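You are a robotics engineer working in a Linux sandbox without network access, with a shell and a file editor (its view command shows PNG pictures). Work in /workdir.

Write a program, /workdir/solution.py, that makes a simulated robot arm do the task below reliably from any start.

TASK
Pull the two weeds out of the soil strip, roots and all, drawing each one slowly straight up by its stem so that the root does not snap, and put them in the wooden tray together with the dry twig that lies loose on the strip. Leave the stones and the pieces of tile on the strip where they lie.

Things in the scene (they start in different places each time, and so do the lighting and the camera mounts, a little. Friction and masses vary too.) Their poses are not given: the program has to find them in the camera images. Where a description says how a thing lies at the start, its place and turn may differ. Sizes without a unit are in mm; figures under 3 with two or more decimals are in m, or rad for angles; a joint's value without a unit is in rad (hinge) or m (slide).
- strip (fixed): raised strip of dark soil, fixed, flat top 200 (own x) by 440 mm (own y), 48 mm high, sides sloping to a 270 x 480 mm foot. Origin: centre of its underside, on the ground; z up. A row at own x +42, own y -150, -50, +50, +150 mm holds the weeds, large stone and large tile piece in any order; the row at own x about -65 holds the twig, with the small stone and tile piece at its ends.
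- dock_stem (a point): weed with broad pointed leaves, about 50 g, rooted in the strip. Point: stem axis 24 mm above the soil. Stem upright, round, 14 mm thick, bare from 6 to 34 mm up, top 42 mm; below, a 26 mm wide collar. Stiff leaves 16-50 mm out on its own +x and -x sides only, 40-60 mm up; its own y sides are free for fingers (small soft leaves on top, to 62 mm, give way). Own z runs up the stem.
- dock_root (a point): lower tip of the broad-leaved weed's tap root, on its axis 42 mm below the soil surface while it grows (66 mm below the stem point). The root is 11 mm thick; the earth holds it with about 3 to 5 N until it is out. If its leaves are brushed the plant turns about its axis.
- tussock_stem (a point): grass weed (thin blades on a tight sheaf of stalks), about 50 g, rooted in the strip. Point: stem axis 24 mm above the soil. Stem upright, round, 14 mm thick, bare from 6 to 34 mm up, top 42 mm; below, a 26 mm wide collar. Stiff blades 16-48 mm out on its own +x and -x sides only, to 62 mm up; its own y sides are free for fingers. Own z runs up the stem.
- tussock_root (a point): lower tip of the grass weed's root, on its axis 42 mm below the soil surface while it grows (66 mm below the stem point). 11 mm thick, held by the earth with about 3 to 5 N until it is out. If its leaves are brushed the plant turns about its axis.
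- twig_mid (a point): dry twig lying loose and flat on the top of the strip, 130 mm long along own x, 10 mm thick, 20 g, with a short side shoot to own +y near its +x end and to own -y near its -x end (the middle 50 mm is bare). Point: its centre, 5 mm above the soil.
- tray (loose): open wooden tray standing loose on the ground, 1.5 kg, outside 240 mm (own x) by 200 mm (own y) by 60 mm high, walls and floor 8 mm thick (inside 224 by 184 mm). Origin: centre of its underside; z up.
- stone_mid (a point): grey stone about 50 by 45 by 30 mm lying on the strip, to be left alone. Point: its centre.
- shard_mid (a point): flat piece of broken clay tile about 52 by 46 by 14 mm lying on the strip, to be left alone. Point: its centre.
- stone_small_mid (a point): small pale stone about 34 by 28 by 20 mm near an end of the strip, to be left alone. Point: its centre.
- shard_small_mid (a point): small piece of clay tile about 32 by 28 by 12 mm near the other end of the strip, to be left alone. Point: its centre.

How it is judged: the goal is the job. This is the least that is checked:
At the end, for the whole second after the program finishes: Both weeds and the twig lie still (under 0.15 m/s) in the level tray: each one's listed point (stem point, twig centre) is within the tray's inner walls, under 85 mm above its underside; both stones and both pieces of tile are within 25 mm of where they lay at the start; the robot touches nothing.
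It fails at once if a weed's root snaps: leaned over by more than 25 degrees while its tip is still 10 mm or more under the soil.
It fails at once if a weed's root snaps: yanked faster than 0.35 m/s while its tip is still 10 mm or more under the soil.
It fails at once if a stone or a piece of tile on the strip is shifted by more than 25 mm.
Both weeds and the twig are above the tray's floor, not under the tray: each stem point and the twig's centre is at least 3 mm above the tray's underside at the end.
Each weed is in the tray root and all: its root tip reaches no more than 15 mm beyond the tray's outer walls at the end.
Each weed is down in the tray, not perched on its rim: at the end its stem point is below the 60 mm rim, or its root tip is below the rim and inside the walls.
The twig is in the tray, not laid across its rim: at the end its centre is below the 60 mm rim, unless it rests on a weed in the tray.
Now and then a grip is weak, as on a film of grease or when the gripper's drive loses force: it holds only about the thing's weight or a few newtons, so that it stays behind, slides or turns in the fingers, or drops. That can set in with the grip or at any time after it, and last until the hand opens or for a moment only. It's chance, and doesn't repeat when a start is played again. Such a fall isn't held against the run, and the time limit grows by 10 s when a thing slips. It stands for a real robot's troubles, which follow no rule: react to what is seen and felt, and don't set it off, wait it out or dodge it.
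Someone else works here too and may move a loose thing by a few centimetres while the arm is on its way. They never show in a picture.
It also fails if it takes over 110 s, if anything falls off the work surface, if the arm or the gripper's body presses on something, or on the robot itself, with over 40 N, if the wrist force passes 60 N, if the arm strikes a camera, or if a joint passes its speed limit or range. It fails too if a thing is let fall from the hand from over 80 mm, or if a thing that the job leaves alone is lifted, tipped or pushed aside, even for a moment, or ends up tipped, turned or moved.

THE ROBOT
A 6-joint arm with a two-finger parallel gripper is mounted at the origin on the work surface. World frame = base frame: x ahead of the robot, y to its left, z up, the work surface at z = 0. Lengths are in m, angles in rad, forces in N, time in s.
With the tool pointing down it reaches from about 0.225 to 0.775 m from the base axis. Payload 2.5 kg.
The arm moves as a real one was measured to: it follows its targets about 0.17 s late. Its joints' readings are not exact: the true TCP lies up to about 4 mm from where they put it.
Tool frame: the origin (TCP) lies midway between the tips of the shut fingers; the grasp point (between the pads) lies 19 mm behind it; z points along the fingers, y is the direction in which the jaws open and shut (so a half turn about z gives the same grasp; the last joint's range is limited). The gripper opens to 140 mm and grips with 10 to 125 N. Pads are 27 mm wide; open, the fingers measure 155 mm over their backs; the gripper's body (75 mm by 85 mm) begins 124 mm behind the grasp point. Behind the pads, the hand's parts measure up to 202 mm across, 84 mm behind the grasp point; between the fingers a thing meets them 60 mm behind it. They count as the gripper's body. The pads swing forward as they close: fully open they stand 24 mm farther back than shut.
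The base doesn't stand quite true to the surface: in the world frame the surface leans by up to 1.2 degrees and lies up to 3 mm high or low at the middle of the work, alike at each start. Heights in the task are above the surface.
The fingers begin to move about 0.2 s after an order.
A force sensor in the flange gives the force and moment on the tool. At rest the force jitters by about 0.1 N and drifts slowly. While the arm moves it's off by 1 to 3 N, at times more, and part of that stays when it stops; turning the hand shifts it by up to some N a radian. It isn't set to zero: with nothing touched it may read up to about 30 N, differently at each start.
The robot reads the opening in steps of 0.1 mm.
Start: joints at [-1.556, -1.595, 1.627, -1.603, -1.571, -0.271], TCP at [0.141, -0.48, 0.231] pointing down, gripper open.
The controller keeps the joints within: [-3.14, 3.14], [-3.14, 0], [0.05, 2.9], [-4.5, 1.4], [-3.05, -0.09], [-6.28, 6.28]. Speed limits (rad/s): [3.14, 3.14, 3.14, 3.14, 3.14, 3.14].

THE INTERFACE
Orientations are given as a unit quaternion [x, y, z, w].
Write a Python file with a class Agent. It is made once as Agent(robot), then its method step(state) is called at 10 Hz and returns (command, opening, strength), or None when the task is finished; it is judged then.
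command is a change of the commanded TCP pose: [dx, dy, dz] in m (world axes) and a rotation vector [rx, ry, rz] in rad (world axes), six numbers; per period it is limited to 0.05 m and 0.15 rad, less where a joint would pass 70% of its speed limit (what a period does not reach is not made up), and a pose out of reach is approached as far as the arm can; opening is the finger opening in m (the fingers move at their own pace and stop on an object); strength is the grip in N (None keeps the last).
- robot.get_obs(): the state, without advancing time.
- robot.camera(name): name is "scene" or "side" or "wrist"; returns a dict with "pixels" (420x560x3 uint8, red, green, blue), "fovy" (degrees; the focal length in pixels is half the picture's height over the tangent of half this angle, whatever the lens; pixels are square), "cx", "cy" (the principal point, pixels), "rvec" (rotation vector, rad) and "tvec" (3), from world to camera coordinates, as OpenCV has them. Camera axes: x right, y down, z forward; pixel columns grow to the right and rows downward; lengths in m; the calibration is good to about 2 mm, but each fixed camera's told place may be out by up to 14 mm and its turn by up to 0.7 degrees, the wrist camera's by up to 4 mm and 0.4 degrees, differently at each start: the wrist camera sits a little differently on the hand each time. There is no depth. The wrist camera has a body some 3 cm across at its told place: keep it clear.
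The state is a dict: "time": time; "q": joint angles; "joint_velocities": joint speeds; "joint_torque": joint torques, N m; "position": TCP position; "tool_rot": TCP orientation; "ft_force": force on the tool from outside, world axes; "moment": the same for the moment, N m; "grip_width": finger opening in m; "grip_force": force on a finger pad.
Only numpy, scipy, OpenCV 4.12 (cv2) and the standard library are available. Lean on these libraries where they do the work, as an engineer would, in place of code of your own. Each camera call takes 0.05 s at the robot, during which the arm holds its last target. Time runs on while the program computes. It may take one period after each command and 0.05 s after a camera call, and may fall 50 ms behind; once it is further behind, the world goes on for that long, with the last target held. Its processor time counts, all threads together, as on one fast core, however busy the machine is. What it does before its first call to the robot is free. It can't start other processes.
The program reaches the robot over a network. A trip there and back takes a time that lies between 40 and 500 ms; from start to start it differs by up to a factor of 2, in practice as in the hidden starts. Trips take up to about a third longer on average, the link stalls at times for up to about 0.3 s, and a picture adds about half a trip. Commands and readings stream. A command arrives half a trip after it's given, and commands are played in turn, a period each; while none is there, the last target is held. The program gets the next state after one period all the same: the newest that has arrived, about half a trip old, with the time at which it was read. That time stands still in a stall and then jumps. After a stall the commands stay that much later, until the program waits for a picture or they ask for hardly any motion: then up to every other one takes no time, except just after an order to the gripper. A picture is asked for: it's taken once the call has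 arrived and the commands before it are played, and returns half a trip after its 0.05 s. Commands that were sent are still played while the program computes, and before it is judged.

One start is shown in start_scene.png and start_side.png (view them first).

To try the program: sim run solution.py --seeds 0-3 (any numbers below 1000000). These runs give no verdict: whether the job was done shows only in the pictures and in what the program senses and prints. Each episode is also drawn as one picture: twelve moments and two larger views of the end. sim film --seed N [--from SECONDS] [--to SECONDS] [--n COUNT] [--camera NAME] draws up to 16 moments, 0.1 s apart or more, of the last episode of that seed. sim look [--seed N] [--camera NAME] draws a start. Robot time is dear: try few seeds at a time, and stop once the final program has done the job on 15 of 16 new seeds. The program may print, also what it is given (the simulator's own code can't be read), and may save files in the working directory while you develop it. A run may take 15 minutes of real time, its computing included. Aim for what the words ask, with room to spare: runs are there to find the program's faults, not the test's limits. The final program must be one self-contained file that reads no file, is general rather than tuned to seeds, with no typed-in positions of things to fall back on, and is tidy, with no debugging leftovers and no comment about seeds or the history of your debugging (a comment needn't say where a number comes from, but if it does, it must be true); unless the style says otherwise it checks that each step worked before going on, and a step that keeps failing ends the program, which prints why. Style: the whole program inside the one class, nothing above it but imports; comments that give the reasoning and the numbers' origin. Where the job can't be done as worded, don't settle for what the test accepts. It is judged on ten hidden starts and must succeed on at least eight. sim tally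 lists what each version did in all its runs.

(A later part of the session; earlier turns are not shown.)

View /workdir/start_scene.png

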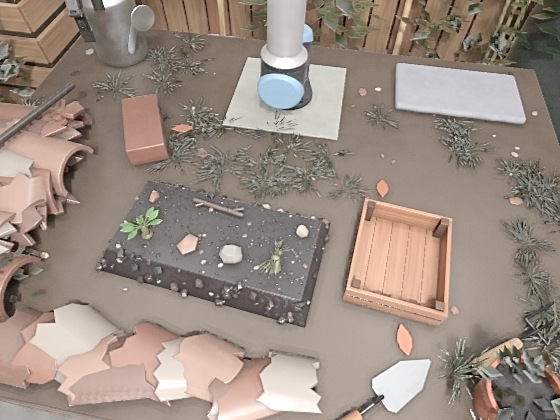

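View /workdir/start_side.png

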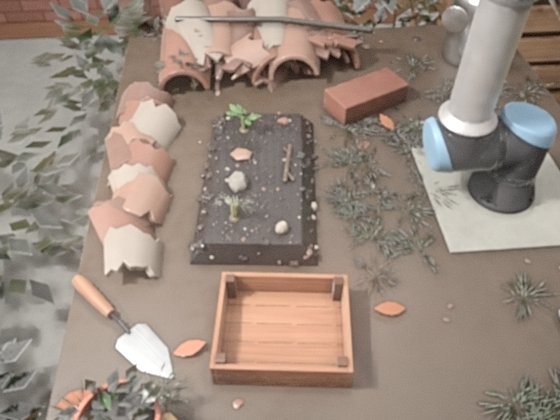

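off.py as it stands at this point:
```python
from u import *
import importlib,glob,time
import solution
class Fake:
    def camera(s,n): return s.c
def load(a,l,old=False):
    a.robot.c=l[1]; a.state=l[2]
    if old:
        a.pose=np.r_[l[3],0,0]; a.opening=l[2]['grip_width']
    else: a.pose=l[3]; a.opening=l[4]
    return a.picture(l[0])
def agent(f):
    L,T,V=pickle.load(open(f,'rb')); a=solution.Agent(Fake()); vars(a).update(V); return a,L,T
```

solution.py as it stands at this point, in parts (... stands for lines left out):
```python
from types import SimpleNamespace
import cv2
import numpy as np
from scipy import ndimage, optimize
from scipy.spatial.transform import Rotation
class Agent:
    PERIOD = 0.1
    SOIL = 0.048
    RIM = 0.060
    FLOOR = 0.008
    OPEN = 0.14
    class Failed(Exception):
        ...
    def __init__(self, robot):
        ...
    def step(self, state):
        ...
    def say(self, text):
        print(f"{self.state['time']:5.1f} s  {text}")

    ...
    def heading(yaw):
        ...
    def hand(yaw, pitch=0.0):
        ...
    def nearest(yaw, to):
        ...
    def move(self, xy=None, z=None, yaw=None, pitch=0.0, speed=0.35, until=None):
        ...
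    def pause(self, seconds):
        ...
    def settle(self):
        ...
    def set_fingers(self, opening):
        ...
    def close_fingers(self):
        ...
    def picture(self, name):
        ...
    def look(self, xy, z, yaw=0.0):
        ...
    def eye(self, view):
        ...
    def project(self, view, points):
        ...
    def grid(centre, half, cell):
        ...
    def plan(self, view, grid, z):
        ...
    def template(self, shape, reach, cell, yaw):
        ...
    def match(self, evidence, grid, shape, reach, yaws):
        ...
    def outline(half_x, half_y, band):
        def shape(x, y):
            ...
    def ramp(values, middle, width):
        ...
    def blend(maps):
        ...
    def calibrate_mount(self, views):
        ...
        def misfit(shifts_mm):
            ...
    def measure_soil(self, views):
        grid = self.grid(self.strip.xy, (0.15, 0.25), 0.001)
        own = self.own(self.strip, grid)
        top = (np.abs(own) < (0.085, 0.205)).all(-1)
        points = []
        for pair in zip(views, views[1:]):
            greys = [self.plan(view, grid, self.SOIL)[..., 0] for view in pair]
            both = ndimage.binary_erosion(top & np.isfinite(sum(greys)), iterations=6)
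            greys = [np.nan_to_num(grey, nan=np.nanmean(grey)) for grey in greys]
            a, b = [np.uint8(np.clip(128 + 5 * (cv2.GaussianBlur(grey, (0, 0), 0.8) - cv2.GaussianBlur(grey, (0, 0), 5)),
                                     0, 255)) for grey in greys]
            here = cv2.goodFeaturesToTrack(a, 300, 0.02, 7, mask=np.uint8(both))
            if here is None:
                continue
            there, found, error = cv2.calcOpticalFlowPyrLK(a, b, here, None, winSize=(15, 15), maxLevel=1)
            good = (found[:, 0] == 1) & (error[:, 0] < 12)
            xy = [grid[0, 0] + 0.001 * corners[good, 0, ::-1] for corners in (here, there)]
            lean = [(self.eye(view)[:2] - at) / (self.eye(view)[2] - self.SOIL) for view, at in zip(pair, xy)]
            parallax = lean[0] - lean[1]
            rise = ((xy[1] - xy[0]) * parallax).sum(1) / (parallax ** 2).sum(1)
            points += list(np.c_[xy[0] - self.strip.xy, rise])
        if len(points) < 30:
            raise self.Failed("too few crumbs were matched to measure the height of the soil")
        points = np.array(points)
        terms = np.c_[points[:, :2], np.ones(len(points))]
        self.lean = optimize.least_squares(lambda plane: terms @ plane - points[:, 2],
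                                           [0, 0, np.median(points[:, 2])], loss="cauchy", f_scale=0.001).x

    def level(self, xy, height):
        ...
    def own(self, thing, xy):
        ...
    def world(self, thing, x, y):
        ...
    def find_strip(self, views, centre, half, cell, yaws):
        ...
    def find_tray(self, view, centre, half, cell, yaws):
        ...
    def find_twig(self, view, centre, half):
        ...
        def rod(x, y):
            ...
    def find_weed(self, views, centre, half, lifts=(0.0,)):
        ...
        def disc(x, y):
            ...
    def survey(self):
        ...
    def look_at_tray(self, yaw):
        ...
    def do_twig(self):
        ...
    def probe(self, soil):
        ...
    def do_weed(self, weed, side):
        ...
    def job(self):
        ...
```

```bash
cd /workdir; cp solution.py v1.py; cat > solution.py <<'E'
from types import SimpleNamespace

import cv2
import numpy as np
from scipy import ndimage, optimize
from scipy.spatial.transform import Rotation


class Agent:
    """Pulls two weeds out of the soil strip and lays them and the twig in the tray.

    The scene camera is only good to a centimetre or two, so it just says where to look; all that the
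    fingers rely on is measured with the wrist camera. Things are found by matching their given shapes
    against colour (CIE Lab: a is green to red, b is blue to yellow), which changes far less with the
    lighting than brightness does. Colour levels and score limits come from pictures of this scene.

    Each thing goes round one loop, find - pick - place, until it is *seen* lying in the tray. A slip
    needs no plan of its own: it starts the loop again from wherever the thing is now.

    The job is a generator that yields one TCP increment per period. Units are m, rad, N and s.
    """

    PERIOD = 0.1
    ATTEMPTS = 4

    # Sizes from the task. Places along a weed are counted from the underside of its collar.
    SOIL, RIM, FLOOR = 0.048, 0.060, 0.008
    STRIP_TOP, STRIP_FOOT = np.array([0.100, 0.220]), np.array([0.135, 0.240])
    TRAY_INSIDE, TRAY_OUTSIDE = np.array([0.112, 0.092]), np.array([0.120, 0.100])
    ROW_X, ROW_YS, TWIG_ROW_X = 0.042, (-0.15, -0.05, 0.05, 0.15), -0.065
    ROOT_TIP, STEM_POINT, TWIG_END = -0.042, 0.024, 0.065
    WIDE_OPEN = 0.140

    STEM_GRIP = 0.012  # fingertips this far up a standing weed: mid-way errors miss the 6 mm collar
    TRAVEL = 0.18      # TCP height at which a root hanging 54 mm below clears a 110 mm high weed
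    FIRM = 30.0        # several times the 5 N with which the earth holds a root
    GENTLE = 10.0      # the least grip: a thing that meets the tray early gives way in the fingers
    EMPTY = 0.0015     # fingers closer than this hold nothing

    # Least match scores (1 is a perfect match), set between those of true and of false matches.
    STRIP_SEEN, TRAY_SEEN, COLLAR_SEEN, WEED_SEEN, TWIG_SEEN = 0.2, 0.15, 0.42, 0.45, 0.2

    class Retry(Exception):
        """This attempt went wrong, but another may work."""

    class Failed(Exception):
        """The job cannot go on."""

    def __init__(self, robot):
        cv2.setNumThreads(1)
        self.robot = robot
        self.script = self.job()
        self.opening, self.strength = self.WIDE_OPEN, self.FIRM
        self.mount_error = np.zeros(3)
        self.held = None

    def step(self, state):
        self.state = state
        if self.held and state["grip_width"] > self.EMPTY:
            self.held.xy = np.array(state["position"][:2])  # where to start looking, should it fall
        try:
            return next(self.script), self.opening, self.strength
        except StopIteration:
            self.say("done: both weeds and the twig were seen in the tray")
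        except self.Failed as why:
            self.say(f"stopped: {why}")
        return None

    def say(self, text):
        print(f"{self.state['time']:5.1f} s  {text}")

    # ------------------------------------------------------------------ the job

    def job(self):
        self.adopt_pose()
        things = yield from self.survey()
        for thing in things:
            yield from self.clear_away(thing)

    def survey(self):
        """Measure the strip and all on it; returns the things to clear away, in working order."""
        # The whole reach in front of the robot is searched; strip and tray look alike after a half turn.
        scene, ahead, reach = self.picture("scene"), (0.5, 0.0), (0.35, 0.65)
        self.strip = self.find_strip([scene], ahead, reach, 0.008, self.fan(0, 90, 4))
        self.tray = self.find_tray(scene, ahead, reach, 0.006, self.fan(0, 90, 4))
        if self.strip.score < self.STRIP_SEEN or self.tray.score < self.TRAY_SEEN:
            raise self.Failed("the scene camera does not show both the strip and the tray")

        first = self.picture("wrist")
        self.camera_on_hand = (first.told - first.tcp) @ first.tool
        views = []
        for y in (-0.12, 0.0, 0.12):
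            views.append((yield from self.look(self.world(self.strip, 0.015, y), 0.22, self.strip.yaw)))
        self.calibrate_mount(views + [first])
        self.strip = self.find_strip(views, self.strip.xy, (0.24, 0.34), 0.004, self.fan(self.strip.yaw, 6, 1))
        self.measure_soil(views)

        # Of the four places in the row, the two with the clearest collar hold the weeds.
        row = [self.world(self.strip, self.ROW_X, y) for y in self.ROW_YS]
        slots = sorted((self.find_standing(views, xy, [0.0]) for xy in row), key=lambda slot: -slot.score)
        if slots[1].score < self.COLLAR_SEEN:
            raise self.Failed("two weeds were not found in the row")
        ends = [self.world(self.strip, self.TWIG_ROW_X, y) for y in (-0.18, 0.18)]
        self.stones = ([self.find_stone(views, slot.xy, 0.026) for slot in slots[2:]]
                       + [self.find_stone(views, xy, 0.017) for xy in ends])

        # The twig goes first, onto the tray's bare floor. The weed nearer the tray is next, so that
        # none is carried over another. Each has a lane of its own along the tray's length.
        twig = SimpleNamespace(name="twig", hole=None, lane=0.0)
        sighting = self.sight(twig, views[1], self.world(self.strip, self.TWIG_ROW_X, 0), 0.2)
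        twig.xy, twig.yaw = sighting.xy, sighting.yaw
        things = [twig]
        greener = max(slots[:2], key=lambda slot: slot.green)
        for slot, side in zip(sorted(slots[:2], key=lambda slot: np.linalg.norm(slot.xy - self.tray.xy)), (1, -1)):
            things.append(SimpleNamespace(name="dock" if slot is greener else "tussock",
                                          hole=slot.xy, xy=slot.xy, yaw=slot.yaw, lane=side * 0.042))
        return things

    def clear_away(self, thing):
        for attempt in range(self.ATTEMPTS + 1):
            try:
                pose = yield from self.locate(thing, untouched=attempt == 0)
                if pose.in_tray:
                    self.say(f"the {thing.name} is in the tray")
                    return
                if attempt < self.ATTEMPTS:
                    hold = yield from (self.pull if pose.standing else self.pick_up)(thing, pose)
                    yield from self.put_in_tray(thing, hold)
            except self.Retry as why:
                self.say(f"{thing.name}: {why}")
                yield from self.withdraw()
        raise self.Failed(f"the {thing.name} is not in the tray after {self.ATTEMPTS} attempts")

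    def locate(self, thing, untouched):
        """Where the thing is now: at its old place, else near where it left the hand, else anywhere on the way."""
        if thing.hole is not None and np.linalg.norm(thing.xy - thing.hole) < 0.03:
            views = yield from self.look_from_both_sides(thing.hole, thing.yaw)
            # A weed that slipped stays standing, drawn out by anything up to its root's length.
            pose = self.find_standing(views, thing.hole, [0.0] if untouched else np.arange(0, 0.043, 0.002))
            if pose.score > self.COLLAR_SEEN and np.linalg.norm(pose.xy - thing.hole) < 0.012:
                return pose
        elif untouched:
            pose = yield from self.inspect(thing, thing)
            if pose:
                return pose

        route = [self.tray.xy, (self.tray.xy + self.strip.xy) / 2, self.strip.xy]
        aside = [thing.xy + shift for shift in ((0.12, 0), (-0.12, 0))]
        for spot in [thing.xy] + route + aside:
            self.opening = self.WIDE_OPEN  # uncovers the middle of the picture
            view = yield from self.look(spot, 0.27, self.tray.yaw)
            self.update_tray(view)
            sighting = self.sight(thing, view, spot, 0.2)
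            if not self.convincing(thing, sighting):
                continue
            # With both ends well inside the walls it cannot be on the rim, whatever its height.
            if all(self.inside(self.tray, end, self.TRAY_INSIDE - 0.008) for end in sighting.ends):
                return SimpleNamespace(in_tray=True)
            pose = yield from self.inspect(thing, sighting)
            if pose:
                return pose
        raise self.Failed(f"the {thing.name} is nowhere to be seen")

    def inspect(self, thing, roughly):
        """The pose in space of a thing that lies about there, or None if a close look does not bear it out."""
        views = yield from self.look_from_both_sides(roughly.xy, roughly.yaw)
        pose = self.fit_axis(thing, views, self.sight(thing, views[0], roughly.xy, 0.13))
        if not self.convincing(thing, pose):
            return None
        main, other = [pose.at + s * pose.axis for s in
                       ((0, 0) if thing.name == "twig" else (self.STEM_POINT, self.ROOT_TIP))]
        pose.in_tray = (self.inside(self.tray, main[:2], self.TRAY_INSIDE - 0.004)
                        and self.inside(self.tray, other[:2], self.TRAY_INSIDE)
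                        and min(main[2], other[2]) < self.level(self.tray.xy, self.RIM - 0.012))
        return pose

    def pull(self, thing, pose):
        """Take a standing weed by its stem, from its leafless sides, and draw it straight up."""
        thing.yaw = self.nearest(pose.yaw, 0)
        self.opening = 0.05  # clears the leaves' flanks, and the backs stay 35 mm from the next stone
        yield from self.move(pose.xy, max(pose.z + 0.09, 0.14), thing.yaw)
        yield from self.await_fingers()
        if not (yield from self.lower(pose.z + self.STEM_GRIP, 0.08)):
            raise self.Retry("the fingers met something on the way down")
        yield from self.grip(thing)
        # 42 mm frees the root; 25 mm more allow for sliding in the fingers. 0.04 m/s is a ninth of
        # the speed that snaps a root.
        yield from self.move(z=self.level(pose.xy, self.SOIL) + self.STEM_GRIP + 0.067, speed=0.04)
        yield from self.move(z=self.TRAVEL, speed=0.15)
        yield from self.settle()
        self.check_hold()
        # Leaned over by 26 degrees with its root tip 6 mm above the floor, the weed tips gently out
        # between the fingers and along its lane; the tip is set so that its 104 mm end up centred.
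        pitch, root = -0.45, self.STEM_GRIP - self.ROOT_TIP
        return SimpleNamespace(pitch=pitch, x=0.045 + root * np.sin(pitch), y=thing.lane,
                               height=0.006 + root * np.cos(pitch), release=0.06)

    def pick_up(self, thing, pose):
        """Take a lying thing from above, the jaws across its axis."""
        grasp = self.plan_grasp(thing, pose)
        thing.xy, thing.yaw = pose.at[:2], pose.yaw
        self.opening = grasp.opening
        yield from self.move(grasp.xy, max(pose.at[2] + 0.05, 0.125), self.nearest(pose.yaw, self.pose[3]))
        yield from self.await_fingers()
        yield from self.pause(0.2)
        # Someone may have moved it since it was measured; half of it still shows from here.
        view = self.picture("wrist")
        if self.axis_score(thing, [view], [self.evidence(thing, view)], pose.at, pose.axis) < 0.25 * pose.score:
            raise self.Retry("it is no longer where it was seen")
        if not (yield from self.lower(grasp.z + 0.006, 0.07)):
            raise self.Retry("the fingers met something on the way down")
        yield from self.feel_down(grasp.z)
        yield from self.grip(thing)
        gap = self.pose[2] - self.terrain(grasp.xy)
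        yield from self.move(z=self.pose[2] + 0.03, speed=0.06)
        yield from self.move(z=self.TRAVEL, speed=0.2)
        self.check_hold()
        # It hangs as it lay, so it is let go as high above the floor, plus 10 mm for the doubt in the
        # floor's height. Leaves may now stick out 50 mm sideways, so the lane is nearer the middle.
        return SimpleNamespace(pitch=0.0, x=0.0, y=0.7 * thing.lane, height=np.clip(gap, 0.002, 0.03) + 0.01,
                               release=0.04)

    def plan_grasp(self, thing, pose):
        """The place along a lying thing, nearest the best one, where the fingers have room to get below its axis."""
        if thing.name == "twig":
            places, depth = (0, 0.01, -0.01, 0.025, -0.025, 0.04, -0.04), 0.008
        else:
            places, depth = (0.02, 0.012, 0.003, -0.018, -0.028), 0.009  # stem, collar, root
        for place in places:
            point = pose.at + place * pose.axis
            frame = SimpleNamespace(xy=point[:2], yaw=pose.yaw)
            for opening in (0.044, 0.036) if abs(place) < 0.015 and thing.name != "twig" else (0.04, 0.028):
                # The 27 mm wide, 8 mm thick fingers and the space between them, with 3 mm to spare.
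                own = self.grid((0, 0), (0.016, opening / 2 + 0.011), 0.002).reshape(-1, 2)
                swept = self.world(frame, own[:, :1], own[:, 1:])
                lowest = max(self.terrain(swept).max(), self.obstacles(swept).max() + 0.005)
                if lowest < point[2] + 0.001:
                    return SimpleNamespace(xy=frame.xy, opening=opening, z=max(point[2] - depth, lowest - 0.002))
        raise self.Retry("there is no room for the fingers beside it")

    def put_in_tray(self, thing, hold):
        # The tray may be moved at any time, so it is measured from right above until it stays put.
        for _ in range(4):
            spot = self.world(self.tray, hold.x, hold.y)
            yield from self.move(spot, self.TRAVEL - 0.02, self.tray.yaw, hold.pitch)
            yield from self.pause(0.2)
            seen = self.update_tray(self.picture("wrist"))
            self.check_hold()
            if seen and np.linalg.norm(self.world(self.tray, hold.x, hold.y) - spot) < 0.01:
                break
            if not seen:
                self.update_tray((yield from self.look(self.tray.xy, 0.33, self.tray.yaw)), leeway=0.15)
        else:
            raise self.Failed("the tray cannot be found in one place")
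        self.strength = self.GENTLE
        yield from self.move(self.world(self.tray, hold.x, hold.y), 0.135, self.tray.yaw, hold.pitch)
        height = self.level(self.tray.xy, self.FLOOR) + hold.height
        yield from self.lower(height, 0.09)
        if self.pose[2] > height + 0.045:
            raise self.Failed(f"the {thing.name} is blocked too high above the tray's floor to be let go")
        self.check_hold()
        self.held, thing.xy = None, self.tray.xy
        self.opening = hold.release
        yield from self.await_fingers()
        yield from self.pause(0.3)  # lets it fall clear of the fingers
        back = self.pose[:3] - 0.09 * self.hand(*self.pose[3:]).apply([0, 0, 1])
        yield from self.move(back[:2], back[2], pitch=hold.pitch, speed=0.2)

    def withdraw(self):
        """After a mishap, which always leaves the hand empty or its load still resting: let go and rise."""
        self.held = None
        self.opening = max(self.opening, min(self.state["grip_width"] + 0.02, self.WIDE_OPEN))
        yield from self.await_fingers()
        yield from self.move(z=max(self.pose[2], self.TRAVEL), pitch=self.pose[4], speed=0.15)

    # ------------------------------------------------------------ arm and fingers

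    def adopt_pose(self):
        """self.pose is the commanded x, y, z, yaw and pitch; here it is set to where the arm rests."""
        _, pitch, yaw = Rotation.from_quat(self.state["tool_rot"]).as_euler("xyz")
        self.pose = np.r_[self.state["position"], yaw, pitch]

    @staticmethod
    def hand(yaw, pitch=0.0):
        """The tool pointing down with its x axis along yaw, leaned about the jaws' axis by pitch."""
        return Rotation.from_euler("xyz", [np.pi, pitch, yaw])

    def increment(self, pose):
        spin = self.hand(*pose[3:]) * self.hand(*self.pose[3:]).inv()
        shift, self.pose = pose[:3] - self.pose[:3], pose
        return np.r_[shift, spin.as_rotvec()]

    def move(self, xy=None, z=None, yaw=None, pitch=0.0, speed=0.35):
        """A straight move with a half-sine speed profile that peaks at no more than speed."""
        start = self.pose
        way = np.r_[start[:2] if xy is None else xy, start[2] if z is None else z,
                    start[3] if yaw is None else yaw, pitch] - start
        length, turn = np.linalg.norm(way[:3]), np.linalg.norm(way[3:])
        # What the controller cuts off is not made up, so stay under its 1.5 rad/s for the tool and
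        # 2.2 rad/s for a joint; the last joint also undoes the base's turn (at a radius of 0.35 m or more).
        at_peak = max(length / speed, turn / 1.3, (turn + length / 0.35) / 1.9)
        count = int(np.ceil(max(np.pi / 2 * at_peak, 2 * np.sqrt(length)) / self.PERIOD))
        for k in range(1, count + 1):
            yield self.increment(start + way * (1 - np.cos(np.pi * k / count)) / 2)

    def pause(self, seconds):
        for _ in range(round(seconds / self.PERIOD)):
            yield np.zeros(6)

    def lag(self):
        return np.linalg.norm(self.state["position"] - self.pose[:3])

    def settle(self):
        for _ in range(15):
            if self.lag() < 0.0005:
                return
            yield np.zeros(6)

    def lower(self, z, speed):
        """Go straight down; on meeting something (well above the sensor's 3 N error) ease off and return False."""
        unloaded = self.state["ft_force"][2]

        def descent():
            yield from self.move(z=z, pitch=self.pose[4], speed=speed)
            yield from self.settle()

        for motion in descent():
            yield motion
            if self.state["ft_force"][2] - unloaded > 9:
                yield self.increment(np.r_[self.pose[:2], self.state["position"][2] + 0.003, self.pose[3:]])
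                yield from self.settle()
                return False
        return True

    def feel_down(self, z):
        """Creep down to z, or until the fingertips touch.

        Pressing on the soil was measured at about 18 N per mm, so the command never leads the last
        reading by more than 1.5 mm, however late that reading is.
        """
        yield from self.pause(0.2)
        unloaded = self.state["ft_force"][2]
        for _ in range(50):
            reached = self.state["position"][2]
            if self.state["ft_force"][2] - unloaded > 3.5:
                # The pads swing 1 mm forward as they shut and must not drag on the ground.
                yield self.increment(np.r_[self.pose[:2], reached + 0.0025, self.pose[3:]])
                break
            if reached < z + 0.0004:
                break
            yield self.increment(np.r_[self.pose[:2], max(z, reached - 0.0015), self.pose[3:]])
        yield from self.pause(0.2)

    def await_fingers(self):
        for _ in range(25):
            if abs(self.state["grip_width"] - self.opening) < 0.003:
                return
            yield np.zeros(6)
        raise self.Failed("the fingers do not reach the opening ordered")

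    def grip(self, thing):
        """Shut the fingers until two fresh readings agree, and check that the gap fits the thing."""
        width = opened = self.state["grip_width"]
        stamp, steady = self.state["time"], 0
        self.opening, self.strength = 0.0, self.FIRM
        for _ in range(30):
            yield np.zeros(6)
            if self.state["time"] > stamp:
                now = self.state["grip_width"]
                steady = steady + 1 if abs(now - width) < 0.0003 and now < opened - 0.003 else 0
                width, stamp = now, self.state["time"]
            if steady == 2:
                break
        # The pads give by 2 to 3 mm: the twig reads 7, a stem 12, and nothing is wider than the collar.
        if not 0.004 < width < 0.028:
            self.opening = opened
            raise self.Retry(f"the fingers stopped at {width * 1000:.0f} mm, which is no grip")
        self.held = thing

    def check_hold(self):
        if self.state["grip_width"] < self.EMPTY:
            raise self.Retry("it slipped out of the fingers")

    # ------------------------------------------------------------------ geometry

    @staticmethod
    def heading(yaw):
        return np.array([np.cos(yaw), np.sin(yaw)])

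    @staticmethod
    def nearest(yaw, to):
        """Of yaw and its half turns, which give the same grasp, the one nearest to another angle."""
        return to + (yaw - to + np.pi / 2) % np.pi - np.pi / 2

    @staticmethod
    def fan(yaw, spread_deg, step_deg):
        return yaw + np.radians(np.arange(-spread_deg, spread_deg + step_deg / 2, step_deg))

    @staticmethod
    def grid(centre, half, cell):
        """World x, y of the cells of a map, its rows along x."""
        axes = [middle + cell * np.arange(-round(reach / cell), round(reach / cell) + 1)
                for middle, reach in zip(centre, np.broadcast_to(half, 2))]
        return np.stack(np.meshgrid(*axes, indexing="ij"), -1)

    def own(self, frame, xy):
        return (xy - frame.xy) @ np.c_[self.heading(frame.yaw), self.heading(frame.yaw + np.pi / 2)]

    def world(self, frame, x, y):
        return frame.xy + x * self.heading(frame.yaw) + y * self.heading(frame.yaw + np.pi / 2)

    def inside(self, frame, xy, half):
        return (np.abs(self.own(frame, xy)) < half).all(-1)

    def level(self, xy, height):
        """World z of a height above the slightly leaning work surface."""
        return height + (xy - self.strip.xy) @ self.lean[:2] + self.lean[2]

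    def terrain(self, xy):
        """World z of the ground, the strip or the tray's floor."""
        rise = (self.STRIP_FOOT - np.abs(self.own(self.strip, xy))) / (self.STRIP_FOOT - self.STRIP_TOP)
        return self.level(xy, self.SOIL * np.clip(rise.min(-1), 0, 1)
                          + self.FLOOR * self.inside(self.tray, xy, self.TRAY_OUTSIDE))

    def obstacles(self, xy):
        """World z of the top of what the fingers must not touch: the tray's walls, stones and tiles."""
        wall = self.inside(self.tray, xy, self.TRAY_OUTSIDE + 0.003) & ~self.inside(self.tray, xy, self.TRAY_INSIDE - 0.003)
        stone = np.any([np.linalg.norm(xy - centre, axis=-1) < radius for centre, radius in self.stones], 0)
        return np.where(wall | stone, self.level(xy, np.where(stone, self.SOIL + 0.03, self.RIM)), -np.inf)

    # ------------------------------------------------------------------ pictures

    def picture(self, name):
        shot = self.robot.camera(name)
        rows, cols = shot["pixels"].shape[:2]
        focal = rows / 2 / np.tan(np.radians(shot["fovy"]) / 2)
        turn = Rotation.from_rotvec(shot["rvec"]).as_matrix()
        view = SimpleNamespace(
            lab=cv2.cvtColor(shot["pixels"].astype(np.float32) / 255, cv2.COLOR_RGB2Lab),
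            lens=np.array([[focal, 0, shot["cx"]], [0, focal, shot["cy"]], [0, 0, 1]]),
            turn=turn, told=-turn.T @ np.asarray(shot["tvec"]), tool=np.zeros((3, 3)),
            free=np.ones((rows, cols), np.uint8))
        if name == "wrist":
            # The hand fills the picture from the fingertips down, but for the gap between the pads.
            view.tool, view.tcp = self.hand(*self.pose[3:]).as_matrix(), self.pose[:3]
            half = min(self.opening, self.state["grip_width"]) / 2 - 0.006
            gap = np.array([[0.018, -half, 0], [0.018, half, 0], [-0.025, half, -0.03], [-0.025, -half, -0.03]])
            gap = self.project(view, view.tcp + gap @ view.tool.T).astype(np.int32)
            view.free[gap[:, 1].min():] = 0
            if half > 0:
                cv2.fillConvexPoly(view.free, gap, 1)
        return view

    def look(self, xy, z, yaw):
        """A wrist picture, taken at rest with the camera straight above xy and the TCP at height z."""
        yield from self.move(xy - self.hand(yaw).apply(self.camera_on_hand)[:2], z, yaw)
        yield from self.pause(0.3)  # the arm follows 0.17 s late
        return self.picture("wrist")

    def look_from_both_sides(self, xy, yaw):
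        """Two close pictures, 15 degrees to either side of the vertical plane along yaw."""
        yaw = self.nearest(yaw, np.clip(self.pose[3], -0.5, 0.5))
        eyes = [xy + side * 0.08 * self.heading(yaw + np.pi / 2) for side in (1, -1)]
        views = []
        for eye in sorted(eyes, key=lambda eye: np.linalg.norm(eye - self.pose[:2])):
            views.append((yield from self.look(eye, self.TRAVEL - 0.01, yaw)))
        return views

    def eye(self, view):
        return view.told + view.tool @ self.mount_error

    def project(self, view, points):
        rays = (points - self.eye(view)) @ (view.lens @ view.turn).T
        return rays[..., :2] / rays[..., 2:]

    def sample(self, view, image, points):
        """An image of the view read at a 2-D array of world points; NaN where they are not seen."""
        pixels = self.project(view, points).astype(np.float32)
        values = cv2.remap(image, pixels, None, cv2.INTER_LINEAR, borderMode=cv2.BORDER_REPLICATE)
        values[cv2.remap(view.free, pixels, None, cv2.INTER_NEAREST) == 0] = np.nan
        return values

    def plan(self, view, grid, z, image=None):
        """The picture (or an image made from it) as a map of the level z."""
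        points = np.dstack([grid, np.broadcast_to(z, grid.shape[:2])])
        return self.sample(view, view.lab if image is None else image, points)

    @staticmethod
    def ramp(values, middle, width):
        """A soft threshold, from -1 to 1."""
        return np.clip((values - middle) / width, -1, 1)

    @staticmethod
    def blend(maps):
        """The mean of the maps that show a cell; 0 where none does."""
        return np.nansum(maps, 0) / np.maximum(np.isfinite(maps).sum(0), 1)

    @staticmethod
    def contrast(body, around):
        """Template weights that compare the mean of one region with that of another."""
        return body / body.sum() - around / around.sum()

    def match(self, evidence, grid, shape, reach, yaws):
        """The place and turn at which the template shape(own x, own y) best fits a map of evidence."""
        cells = self.grid((0, 0), reach, grid[1, 0, 0] - grid[0, 0, 0])
        layers = cv2.split(np.nan_to_num(evidence).astype(np.float32))
        best = SimpleNamespace(score=-np.inf)
        for yaw in yaws:
            weights = np.float32(shape(cells @ self.heading(yaw), cells @ self.heading(yaw + np.pi / 2)))
            scores = sum(cv2.filter2D(layer, -1, kernel, borderType=cv2.BORDER_CONSTANT)
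                         for layer, kernel in zip(layers, cv2.split(weights / np.abs(weights).sum())))
            at = np.unravel_index(scores.argmax(), scores.shape)
            if scores[at] > best.score:
                best = SimpleNamespace(score=float(scores[at]), xy=grid[at], yaw=yaw)
        return best

    def outline(self, half, band):
        """Template of a rectangle: for, in a band inside its edge; against, in a band outside."""
        def shape(x, y):
            depth = np.minimum(half[0] - np.abs(x), half[1] - np.abs(y))
            return self.ramp(depth, 0, 0.002) * np.clip((band - np.abs(depth)) / 0.002, 0, 1)
        return shape

    def disc(self, radius):
        def shape(x, y):
            out = np.hypot(x, y) - radius
            return self.contrast(out < 0, (out >= 0) & (out < 0.006))
        return shape

    # --------------------------------------------------------------- calibration

    def calibrate_mount(self, views):
        """Find how far the wrist camera sits from its told place, from where it sees the open fingertips.

        Their edges are the only ones that stay put from picture to picture. The pads are 27 mm wide,
        140 mm apart and 24 mm behind the TCP.
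        """
        greys = [cv2.GaussianBlur(view.lab[..., 0], (0, 0), 0.7) for view in views]
        slopes = [np.mean([np.sqrt(np.abs(cv2.Sobel(grey, -1, *order))) for grey in greys], 0)
                  for order in ((1, 0), (0, 1))]
        inner = np.array([[x, side * 0.070, -0.024] for side in (-1, 1) for x in np.linspace(-0.011, 0.012, 12)])
        front = np.array([[0.0135, side * y, -0.024] for side in (-1, 1) for y in np.linspace(0.071, 0.076, 6)])
        view = views[0]

        def misfit(shifts_mm):
            shifts = np.atleast_2d(shifts_mm)[:, None] / 1000
            total = 0
            for edge, slope in zip((inner, front), slopes):
                pixels = self.project(view, view.tcp + (edge - shifts) @ view.tool.T)
                total -= ndimage.map_coordinates(slope, [pixels[..., 1], pixels[..., 0]], order=1).mean(1)
            return total

        # 4 mm of place, 0.4 degrees of turn and 2 mm of calibration make about 7 mm at the fingertips.
        trials = np.mgrid[-7:7.1:0.7, -7:7.1:0.7, -7:7.1:0.7].reshape(3, -1).T
        rough = trials[misfit(trials).argmin()]
        fit = optimize.minimize(lambda shift: misfit(shift)[0], rough, method="Powell",
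                                bounds=np.c_[rough - 0.7, rough + 0.7])
        self.mount_error = fit.x / 1000

    def measure_soil(self, views):
        """Fit the soil's plane to the parallax of its crumbs between neighbouring views."""
        cell = 0.001
        grid = self.grid(self.strip.xy, (0.15, 0.25), cell)
        top = self.inside(self.strip, grid, self.STRIP_TOP - 0.015)
        points = []
        for pair in zip(views, views[1:]):
            greys = [self.plan(view, grid, self.SOIL)[..., 0] for view in pair]
            shared = ndimage.binary_erosion(top & np.isfinite(sum(greys)), iterations=6)
            greys = [np.nan_to_num(grey, nan=np.nanmean(grey)) for grey in greys]
            detail = [cv2.GaussianBlur(grey, (0, 0), 0.8) - cv2.GaussianBlur(grey, (0, 0), 5) for grey in greys]
            one, other = [np.uint8(np.clip(128 + 5 * image, 0, 255)) for image in detail]
            here = cv2.goodFeaturesToTrack(one, 300, 0.02, 7, mask=np.uint8(shared))
            if here is None:
                continue
            there, found, error = cv2.calcOpticalFlowPyrLK(one, other, here, None, winSize=(15, 15), maxLevel=1)
            good = (found[:, 0] == 1) & (error[:, 0] < 12)
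            xy = [grid[0, 0] + cell * corners[good, 0, ::-1] for corners in (here, there)]
            slant = [(self.eye(view)[:2] - at) / (self.eye(view)[2] - self.SOIL) for view, at in zip(pair, xy)]
            parallax = slant[0] - slant[1]
            rise = ((xy[1] - xy[0]) * parallax).sum(1) / (parallax ** 2).sum(1)
            points += list(np.c_[xy[0] - self.strip.xy, rise])
        if len(points) < 30:
            raise self.Failed("too few crumbs were matched to measure the height of the soil")
        points = np.array(points)
        terms, rise = np.c_[points[:, :2], np.ones(len(points))], points[:, 2]
        self.lean = optimize.least_squares(lambda plane: terms @ plane - rise, [0, 0, np.median(rise)],
                                           loss="cauchy", f_scale=0.001).x

    # ------------------------------------------------------------ finding things

    def find_strip(self, views, centre, half, cell, yaws):
        """Soil is neutral (b about -1) on brown ground (b about 7); glare is neutral too, but bright."""
        grid = self.grid(centre, half, cell)
        maps = [self.plan(view, grid, 0.0) for view in views]
        soil = self.blend([-np.maximum(self.ramp(lab[..., 2], 3, 2), self.ramp(lab[..., 0], 62, 8)) for lab in maps])
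        return self.match(soil, grid, self.outline(self.STRIP_FOOT, 0.03), 0.32, yaws)

    def find_tray(self, view, centre, half, cell, yaws):
        """The outline of the rim: the wood is both redder and yellower than the ground."""
        grid = self.grid(centre, half, cell)
        lab = self.plan(view, grid, self.RIM)
        wood = self.ramp(np.minimum(lab[..., 1] + 4, lab[..., 2]), 12, 3)
        return self.match(wood, grid, self.outline(self.TRAY_OUTSIDE, 4 * cell), 0.19, yaws)

    def update_tray(self, view, leeway=0.07):
        """Measure the tray again if the camera is above it, where its outer walls do not blur the outline."""
        if not self.inside(self.tray, self.eye(view)[:2], self.TRAY_OUTSIDE + 0.02):
            return False
        tray = self.find_tray(view, self.tray.xy, 0.15 + leeway, 0.002, self.fan(self.tray.yaw, 20, 2))
        seen = tray.score > self.TRAY_SEEN and np.linalg.norm(tray.xy - self.tray.xy) < leeway + 0.02
        if seen:
            self.tray = tray
        return seen

    def find_stone(self, views, near, radius):
        """Centre and radius of a circle round a stone or tile; all are yellower than the soil."""
        grid = self.grid(near, radius + 0.035, 0.002)
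        z = self.level(near, self.SOIL + 0.008)
        pale = self.blend([self.ramp(self.plan(view, grid, z)[..., 2], 1.5, 2) for view in views])
        return self.match(pale, grid, self.disc(0.85 * radius), radius + 0.008, [0.0]).xy, radius + 0.002

    @staticmethod
    def yellowness(lab):
        """About 15 and more on every part of a weed; wood and tile, being red as well, fall below that."""
        return lab[..., 2] - 1.5 * np.maximum(lab[..., 1] - 3, 0)

    def find_standing(self, views, near, lifts):
        """Find an upright weed by its collar, which may be lifted above the soil by any of lifts.

        On maps of the collar's level the views agree only about the collar; parallax throws stem and
        leaves to different sides. So the least of their evidence leaves a clean 26 mm disc.
        """
        grid = self.grid(near, 0.04, 0.001)
        plants = [self.ramp(self.yellowness(view.lab), 7, 5) for view in views]
        collars = []
        for z in self.level(near, self.SOIL) + np.asarray(lifts):
            agreed = np.fmin.reduce([self.plan(view, grid, z + 0.003, plant) for view, plant in zip(views, plants)])
            collars.append(self.match(agreed, grid, self.disc(0.013), 0.02, [0.0]))
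            collars[-1].z = z
        weed = max(collars, key=lambda collar: collar.score)

        # The leaves, 50 mm up, make a bow tie: its axis is half the mean of their doubled bearings.
        grid = self.grid(weed.xy, 0.06, 0.001)
        maps = [self.plan(view, grid, weed.z + 0.05) for view in views]
        leaves = self.blend([np.clip(lab[..., 2] - 2 * np.maximum(lab[..., 1], 0) - 3, 0, 8) for lab in maps])
        spoke = (grid - weed.xy) @ (1, 1j)
        ring = (np.abs(spoke) > 0.026) & (np.abs(spoke) < 0.055)
        weed.yaw = np.angle((leaves * np.exp(2j * np.angle(spoke)))[ring].sum()) / 2
        weed.green = -self.blend([lab[..., 1] for lab in maps])[ring].mean()
        weed.standing, weed.in_tray = True, False
        return weed

    def evidence(self, thing, view):
        """Images, one for each layer of the thing's template, of how much each pixel looks like it."""
        lab = cv2.GaussianBlur(view.lab, (0, 0), 1.0)
        light, red, yellow = cv2.split(lab)
        if thing.name != "twig":
            return np.dstack([self.ramp(self.yellowness(lab), 12.5, 4), self.ramp(-red, -1, 4), self.ramp(-red, 13, 4)])
        # The twig has almost the ground's colour, but is a narrow ridge: a little yellower and lighter
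        # than soil or ground, and much less red than the tray.
        wider = cv2.getStructuringElement(cv2.MORPH_ELLIPSE, (23, 23))
        ridge = (cv2.morphologyEx(yellow, cv2.MORPH_TOPHAT, wider) / 4 + cv2.morphologyEx(light, cv2.MORPH_TOPHAT, wider) / 25
                 + cv2.morphologyEx(red, cv2.MORPH_BLACKHAT, wider) / 8)
        brown = np.minimum(self.ramp(-np.abs(red - 3.5), -4.5, 1.5), self.ramp(-np.abs(yellow - 10), -6.5, 1.5))
        return np.minimum(self.ramp(ridge, 0.6, 0.6), brown)

    def silhouette(self, thing, x, y):
        """Template of a lying thing: x runs along its axis, y across it."""
        def patch(start, end, inner, outer):
            return (x >= start) & (x <= end) & (np.abs(y) >= inner) & (np.abs(y) <= outer)

        if thing.name == "twig":
            rod = patch(-0.063, 0.063, 0, 0.0041)
            return (self.contrast(rod, patch(-0.063, 0.063, 0.007, 0.0121))
                    + 0.15 * self.contrast(rod, patch(-0.08, 0.08, 0, 0.0041) & (np.abs(x) > 0.067)))
        root, stem, top = patch(-0.037, -0.003, 0, 0.0041), patch(0.007, 0.037, 0, 0.0061), patch(0.045, 0.058, 0, 0.0061)
        beside = patch(-0.037, -0.005, 0.009, 0.0141) | patch(0.009, 0.031, 0.009, 0.0141) | patch(-0.055, -0.045, 0, 0.0061)
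        # A yellow rod; green above the collar and tan below; on the dock alone, a bright green top.
        return np.dstack([self.contrast(root | stem, beside), 0.5 * self.contrast(stem, root),
                          (0.4 if thing.name == "dock" else -0.4) * top / top.sum()])

    def convincing(self, thing, match):
        return match.score > (self.TWIG_SEEN if thing.name == "twig" else self.WEED_SEEN)

    def sight(self, thing, view, near, half):
        """The best match for a lying thing in one picture, on a map midway between ground and strip."""
        grid, z = self.grid(near, half, 0.002), 0.035
        evidence = self.plan(view, grid, z, self.evidence(thing, view))
        if thing.name == "twig":
            yaws, scales, ends = self.fan(0, 90, 4), (1.1, 0.95, 0.8), (-self.TWIG_END, self.TWIG_END)
        else:
            yaws, scales, ends = self.fan(0, 180, 8), (1.05, 0.8, 0.55), (self.ROOT_TIP, self.STEM_POINT)
        sightings = []
        for scale in scales:  # a thing looks longer on the strip, and shorter when propped up
            found = self.match(evidence, grid, lambda x, y: self.silhouette(thing, x / scale, y), 0.09, yaws)
            found.z, found.ends = z, [self.world(found, scale * end, 0) for end in ends]
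            sightings.append(found)
        return max(sightings, key=lambda found: found.score)

    def axis_score(self, thing, views, images, at, axis):
        """How well the template fits the views' evidence, for each of the axes through the points at."""
        own = self.grid((0, 0), (0.081, 0.014), 0.002)[::2]
        weights = np.atleast_3d(self.silhouette(thing, own[..., 0], own[..., 1]))
        used = weights.any(-1)
        own, weights = own[used], weights[used] / np.abs(weights).sum()
        at, axis = np.atleast_2d(at), np.atleast_2d(axis)
        total = 0
        for view, image in zip(views, images):
            across = np.cross(axis, self.eye(view) - at)
            across /= np.linalg.norm(across, axis=1, keepdims=True)
            points = at[:, None] + own[:, :1] * axis[:, None] + own[:, 1:] * across[:, None]
            total += np.nansum(np.atleast_3d(self.sample(view, image, points)) * weights, (1, 2))
        return total / len(views)

    def fit_axis(self, thing, views, sighting):
        """Turn a sighting in the first view into an axis in space that fits all the views."""
        images = [self.evidence(thing, view) for view in views]
        eye, seen = self.eye(views[0]), np.r_[sighting.xy, sighting.z]

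        def unpack(values):
            dx, dy, z, yaw, slope = values
            at = seen + np.multiply.outer((z - seen[2]) / (eye[2] - seen[2]), eye - seen) + np.stack([dx, dy, 0 * dx], -1)
            return at, np.stack([np.cos(yaw) * np.cos(slope), np.sin(yaw) * np.cos(slope), np.sin(slope)], -1)

        bounds = [(-0.012, 0.012), (-0.012, 0.012), (-0.005, 0.1), (sighting.yaw - 0.4, sighting.yaw + 0.4), (-0.9, 1.1)]
        fit = optimize.differential_evolution(
            lambda values: -self.axis_score(thing, views, images, *unpack(values)), bounds,
            popsize=20, maxiter=50, tol=0.002, polish=False, vectorized=True, updating="deferred", rng=0)
        at, axis = unpack(fit.x)
        return SimpleNamespace(score=-fit.fun, at=at, axis=axis, yaw=fit.x[3], standing=False)
E
cat > t4.py <<'E'
from off import *
from types import SimpleNamespace as NS
o=[]
for f in ('b_3936','c_32302','c_804','c_45874','c_22888'):
  a,L,T=agent(f'd/{f}.pkl'); a.stones=[]
  for i in ([3,5,7,14,21] if f[0]=='b' else [3,5]+list(range(6,len(L),3))):
    V=[load(a,L[k]) for k in ((i,i+1,i+2) if f[0]=='c' and i>5 else (i,))]
    v=V[1] if len(V)>1 else V[0]
    im=(cv2.cvtColor(v.lab,cv2.COLOR_Lab2RGB)*255).astype(np.uint8)[:300].copy()
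    s=f'{f} {i}: '
    for n,col in (('twig',(255,0,0)),('dock',(0,0,255)),('tussock',(255,0,255))):
      th=NS(name=n); t=time.time(); g=a.sight(th,v,a.eye(v)[:2],0.2); t1=time.time()-t
      s+=f'| {n} {g.score:.2f} '
      if g.score>(0.15 if n=='twig' else 0.35):
        P=np.c_[g.ends,[g.z]*2]
        if len(V)>1:
          t=time.time(); p=a.fit_axis(th,V[1:],g); s+=f'fit {p.score:.2f} h={(p.at[2]-a.terrain(p.at[:2]))*1000:.1f} sl={np.degrees(np.arcsin(p.axis[2])):.0f} '
          P=p.at+np.outer((-.065,.065) if n=='twig' else (-.042,.042),p.axis)
        q=a.project(v,P).astype(int); cv2.line(im,tuple(q[0]),tuple(q[1]),col,1); cv2.circle(im,tuple(q[1]),3,col,1)
    print(s,f'{t1:.2f} {time.time()-t:.2f}'); cv2.putText(im,f'{f} {i}',(5,15),0,.5,(255,255,0),1); o.append(im[:,70:490])
save('m.png',grid(o,4))
E
python3 t4.py
```

View /workdir/m.png

```text
b_3936 3: | twig 0.75 | dock 0.59 | tussock 0.54  0.90 0.91
b_3936 5: | twig 0.78 | dock 0.62 | tussock 0.55  0.86 0.86
b_3936 7: | twig 0.77 | dock 0.29 | tussock 0.47  0.86 0.86
b_3936 14: | twig 0.65 | dock 0.62 | tussock 0.86  0.87 0.87
b_3936 21: | twig 0.49 | dock 0.74 | tussock 0.85  0.87 0.87
c_32302 3: | twig 0.80 | dock 0.54 | tussock 0.51  0.86 0.86
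c_32302 5: | twig 0.83 | dock 0.28 | tussock 0.47  0.91 0.91
c_32302 6: | twig 0.59 fit 0.59 h=3.1 sl=-0 | dock 0.28 | tussock 0.36 fit 0.25 h=8.7 sl=-34  0.87 0.20
c_32302 9: | twig 0.30 fit 0.36 h=-17.6 sl=52 | dock 0.54 fit 0.50 h=12.6 sl=63 | tussock 0.53 fit 0.46 h=38.3 sl=63  0.88 0.18
c_32302 12: | twig 0.65 fit 0.39 h=-3.4 sl=9 | dock 0.65 fit 0.69 h=12.9 sl=14 | tussock 0.89 fit 0.93 h=12.3 sl=13  0.88 0.11
c_32302 15: | twig 0.34 fit 0.44 h=-9.8 sl=38 | dock 0.52 fit 0.48 h=13.7 sl=63 | tussock 0.50 fit 0.47 h=50.0 sl=63  0.94 0.16
c_804 3: | twig 0.75 | dock 0.60 | tussock 0.62  0.93 0.93
c_804 5: | twig 0.78 | dock 0.23 | tussock 0.47  0.88 0.88
c_804 6: | twig 0.54 fit 0.52 h=4.0 sl=1 | dock 0.42 fit 0.36 h=37.1 sl=-52 | tussock 0.66 fit 0.59 h=38.0 sl=-52  0.89 0.14
c_804 9: | twig 0.56 fit 0.56 h=3.7 sl=-1 | dock 0.51 fit 0.52 h=15.5 sl=1 | tussock 0.74 fit 0.75 h=15.5 sl=1  0.89 0.10
c_804 12: | twig 0.43 fit 0.40 h=16.0 sl=-52 | dock 0.93 fit 0.90 h=15.2 sl=29 | tussock 0.83 fit 0.75 h=6.5 sl=-34  0.87 0.11
c_45874 3: | twig 0.74 | dock 0.59 | tussock 0.59  0.90 0.90
c_45874 5: | twig 0.80 | dock 0.58 | tussock 0.53  0.87 0.87
c_45874 6: | twig 0.60 fit 0.57 h=0.9 sl=-1 | dock 0.28 | tussock 0.35  0.89 0.89
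c_45874 9: | twig 0.41 fit 0.41 h=-2.8 sl=-10 | dock 0.61 fit 0.51 h=53.9 sl=61 | tussock 0.56 fit 0.58 h=41.4 sl=-48  0.88 0.10
c_45874 12: | twig 0.61 fit 0.60 h=0.7 sl=-2 | dock 0.80 fit 0.89 h=9.0 sl=-4 | tussock 0.84 fit 0.80 h=12.0 sl=10  0.88 0.14
c_45874 15: | twig 0.66 fit 0.59 h=4.3 sl=-1 | dock 0.82 fit 0.89 h=8.8 sl=0 | tussock 0.84 fit 0.79 h=14.8 sl=6  0.89 0.12
c_22888 3: | twig 0.75 | dock 0.57 | tussock 0.56  0.89 0.90
c_22888 5: | twig 0.79 | dock 0.39 | tussock 0.51  0.90 0.90
c_22888 6: | twig 0.70 fit 0.72 h=1.7 sl=-1 | dock 0.31 | tussock 0.36 fit 0.24 h=-2.6 sl=-12  0.86 0.20
c_22888 9: | twig 0.73 fit 0.71 h=3.9 sl=0 | dock 0.85 fit 0.86 h=4.7 sl=3 | tussock 0.76 fit 0.80 h=14.2 sl=-42  0.84 0.09
c_22888 12: | twig 0.22 fit 0.23 h=80.7 sl=41 | dock 0.69 fit 0.71 h=13.6 sl=32 | tussock 0.73 fit 0.71 h=12.9 sl=32  0.86 0.12
```

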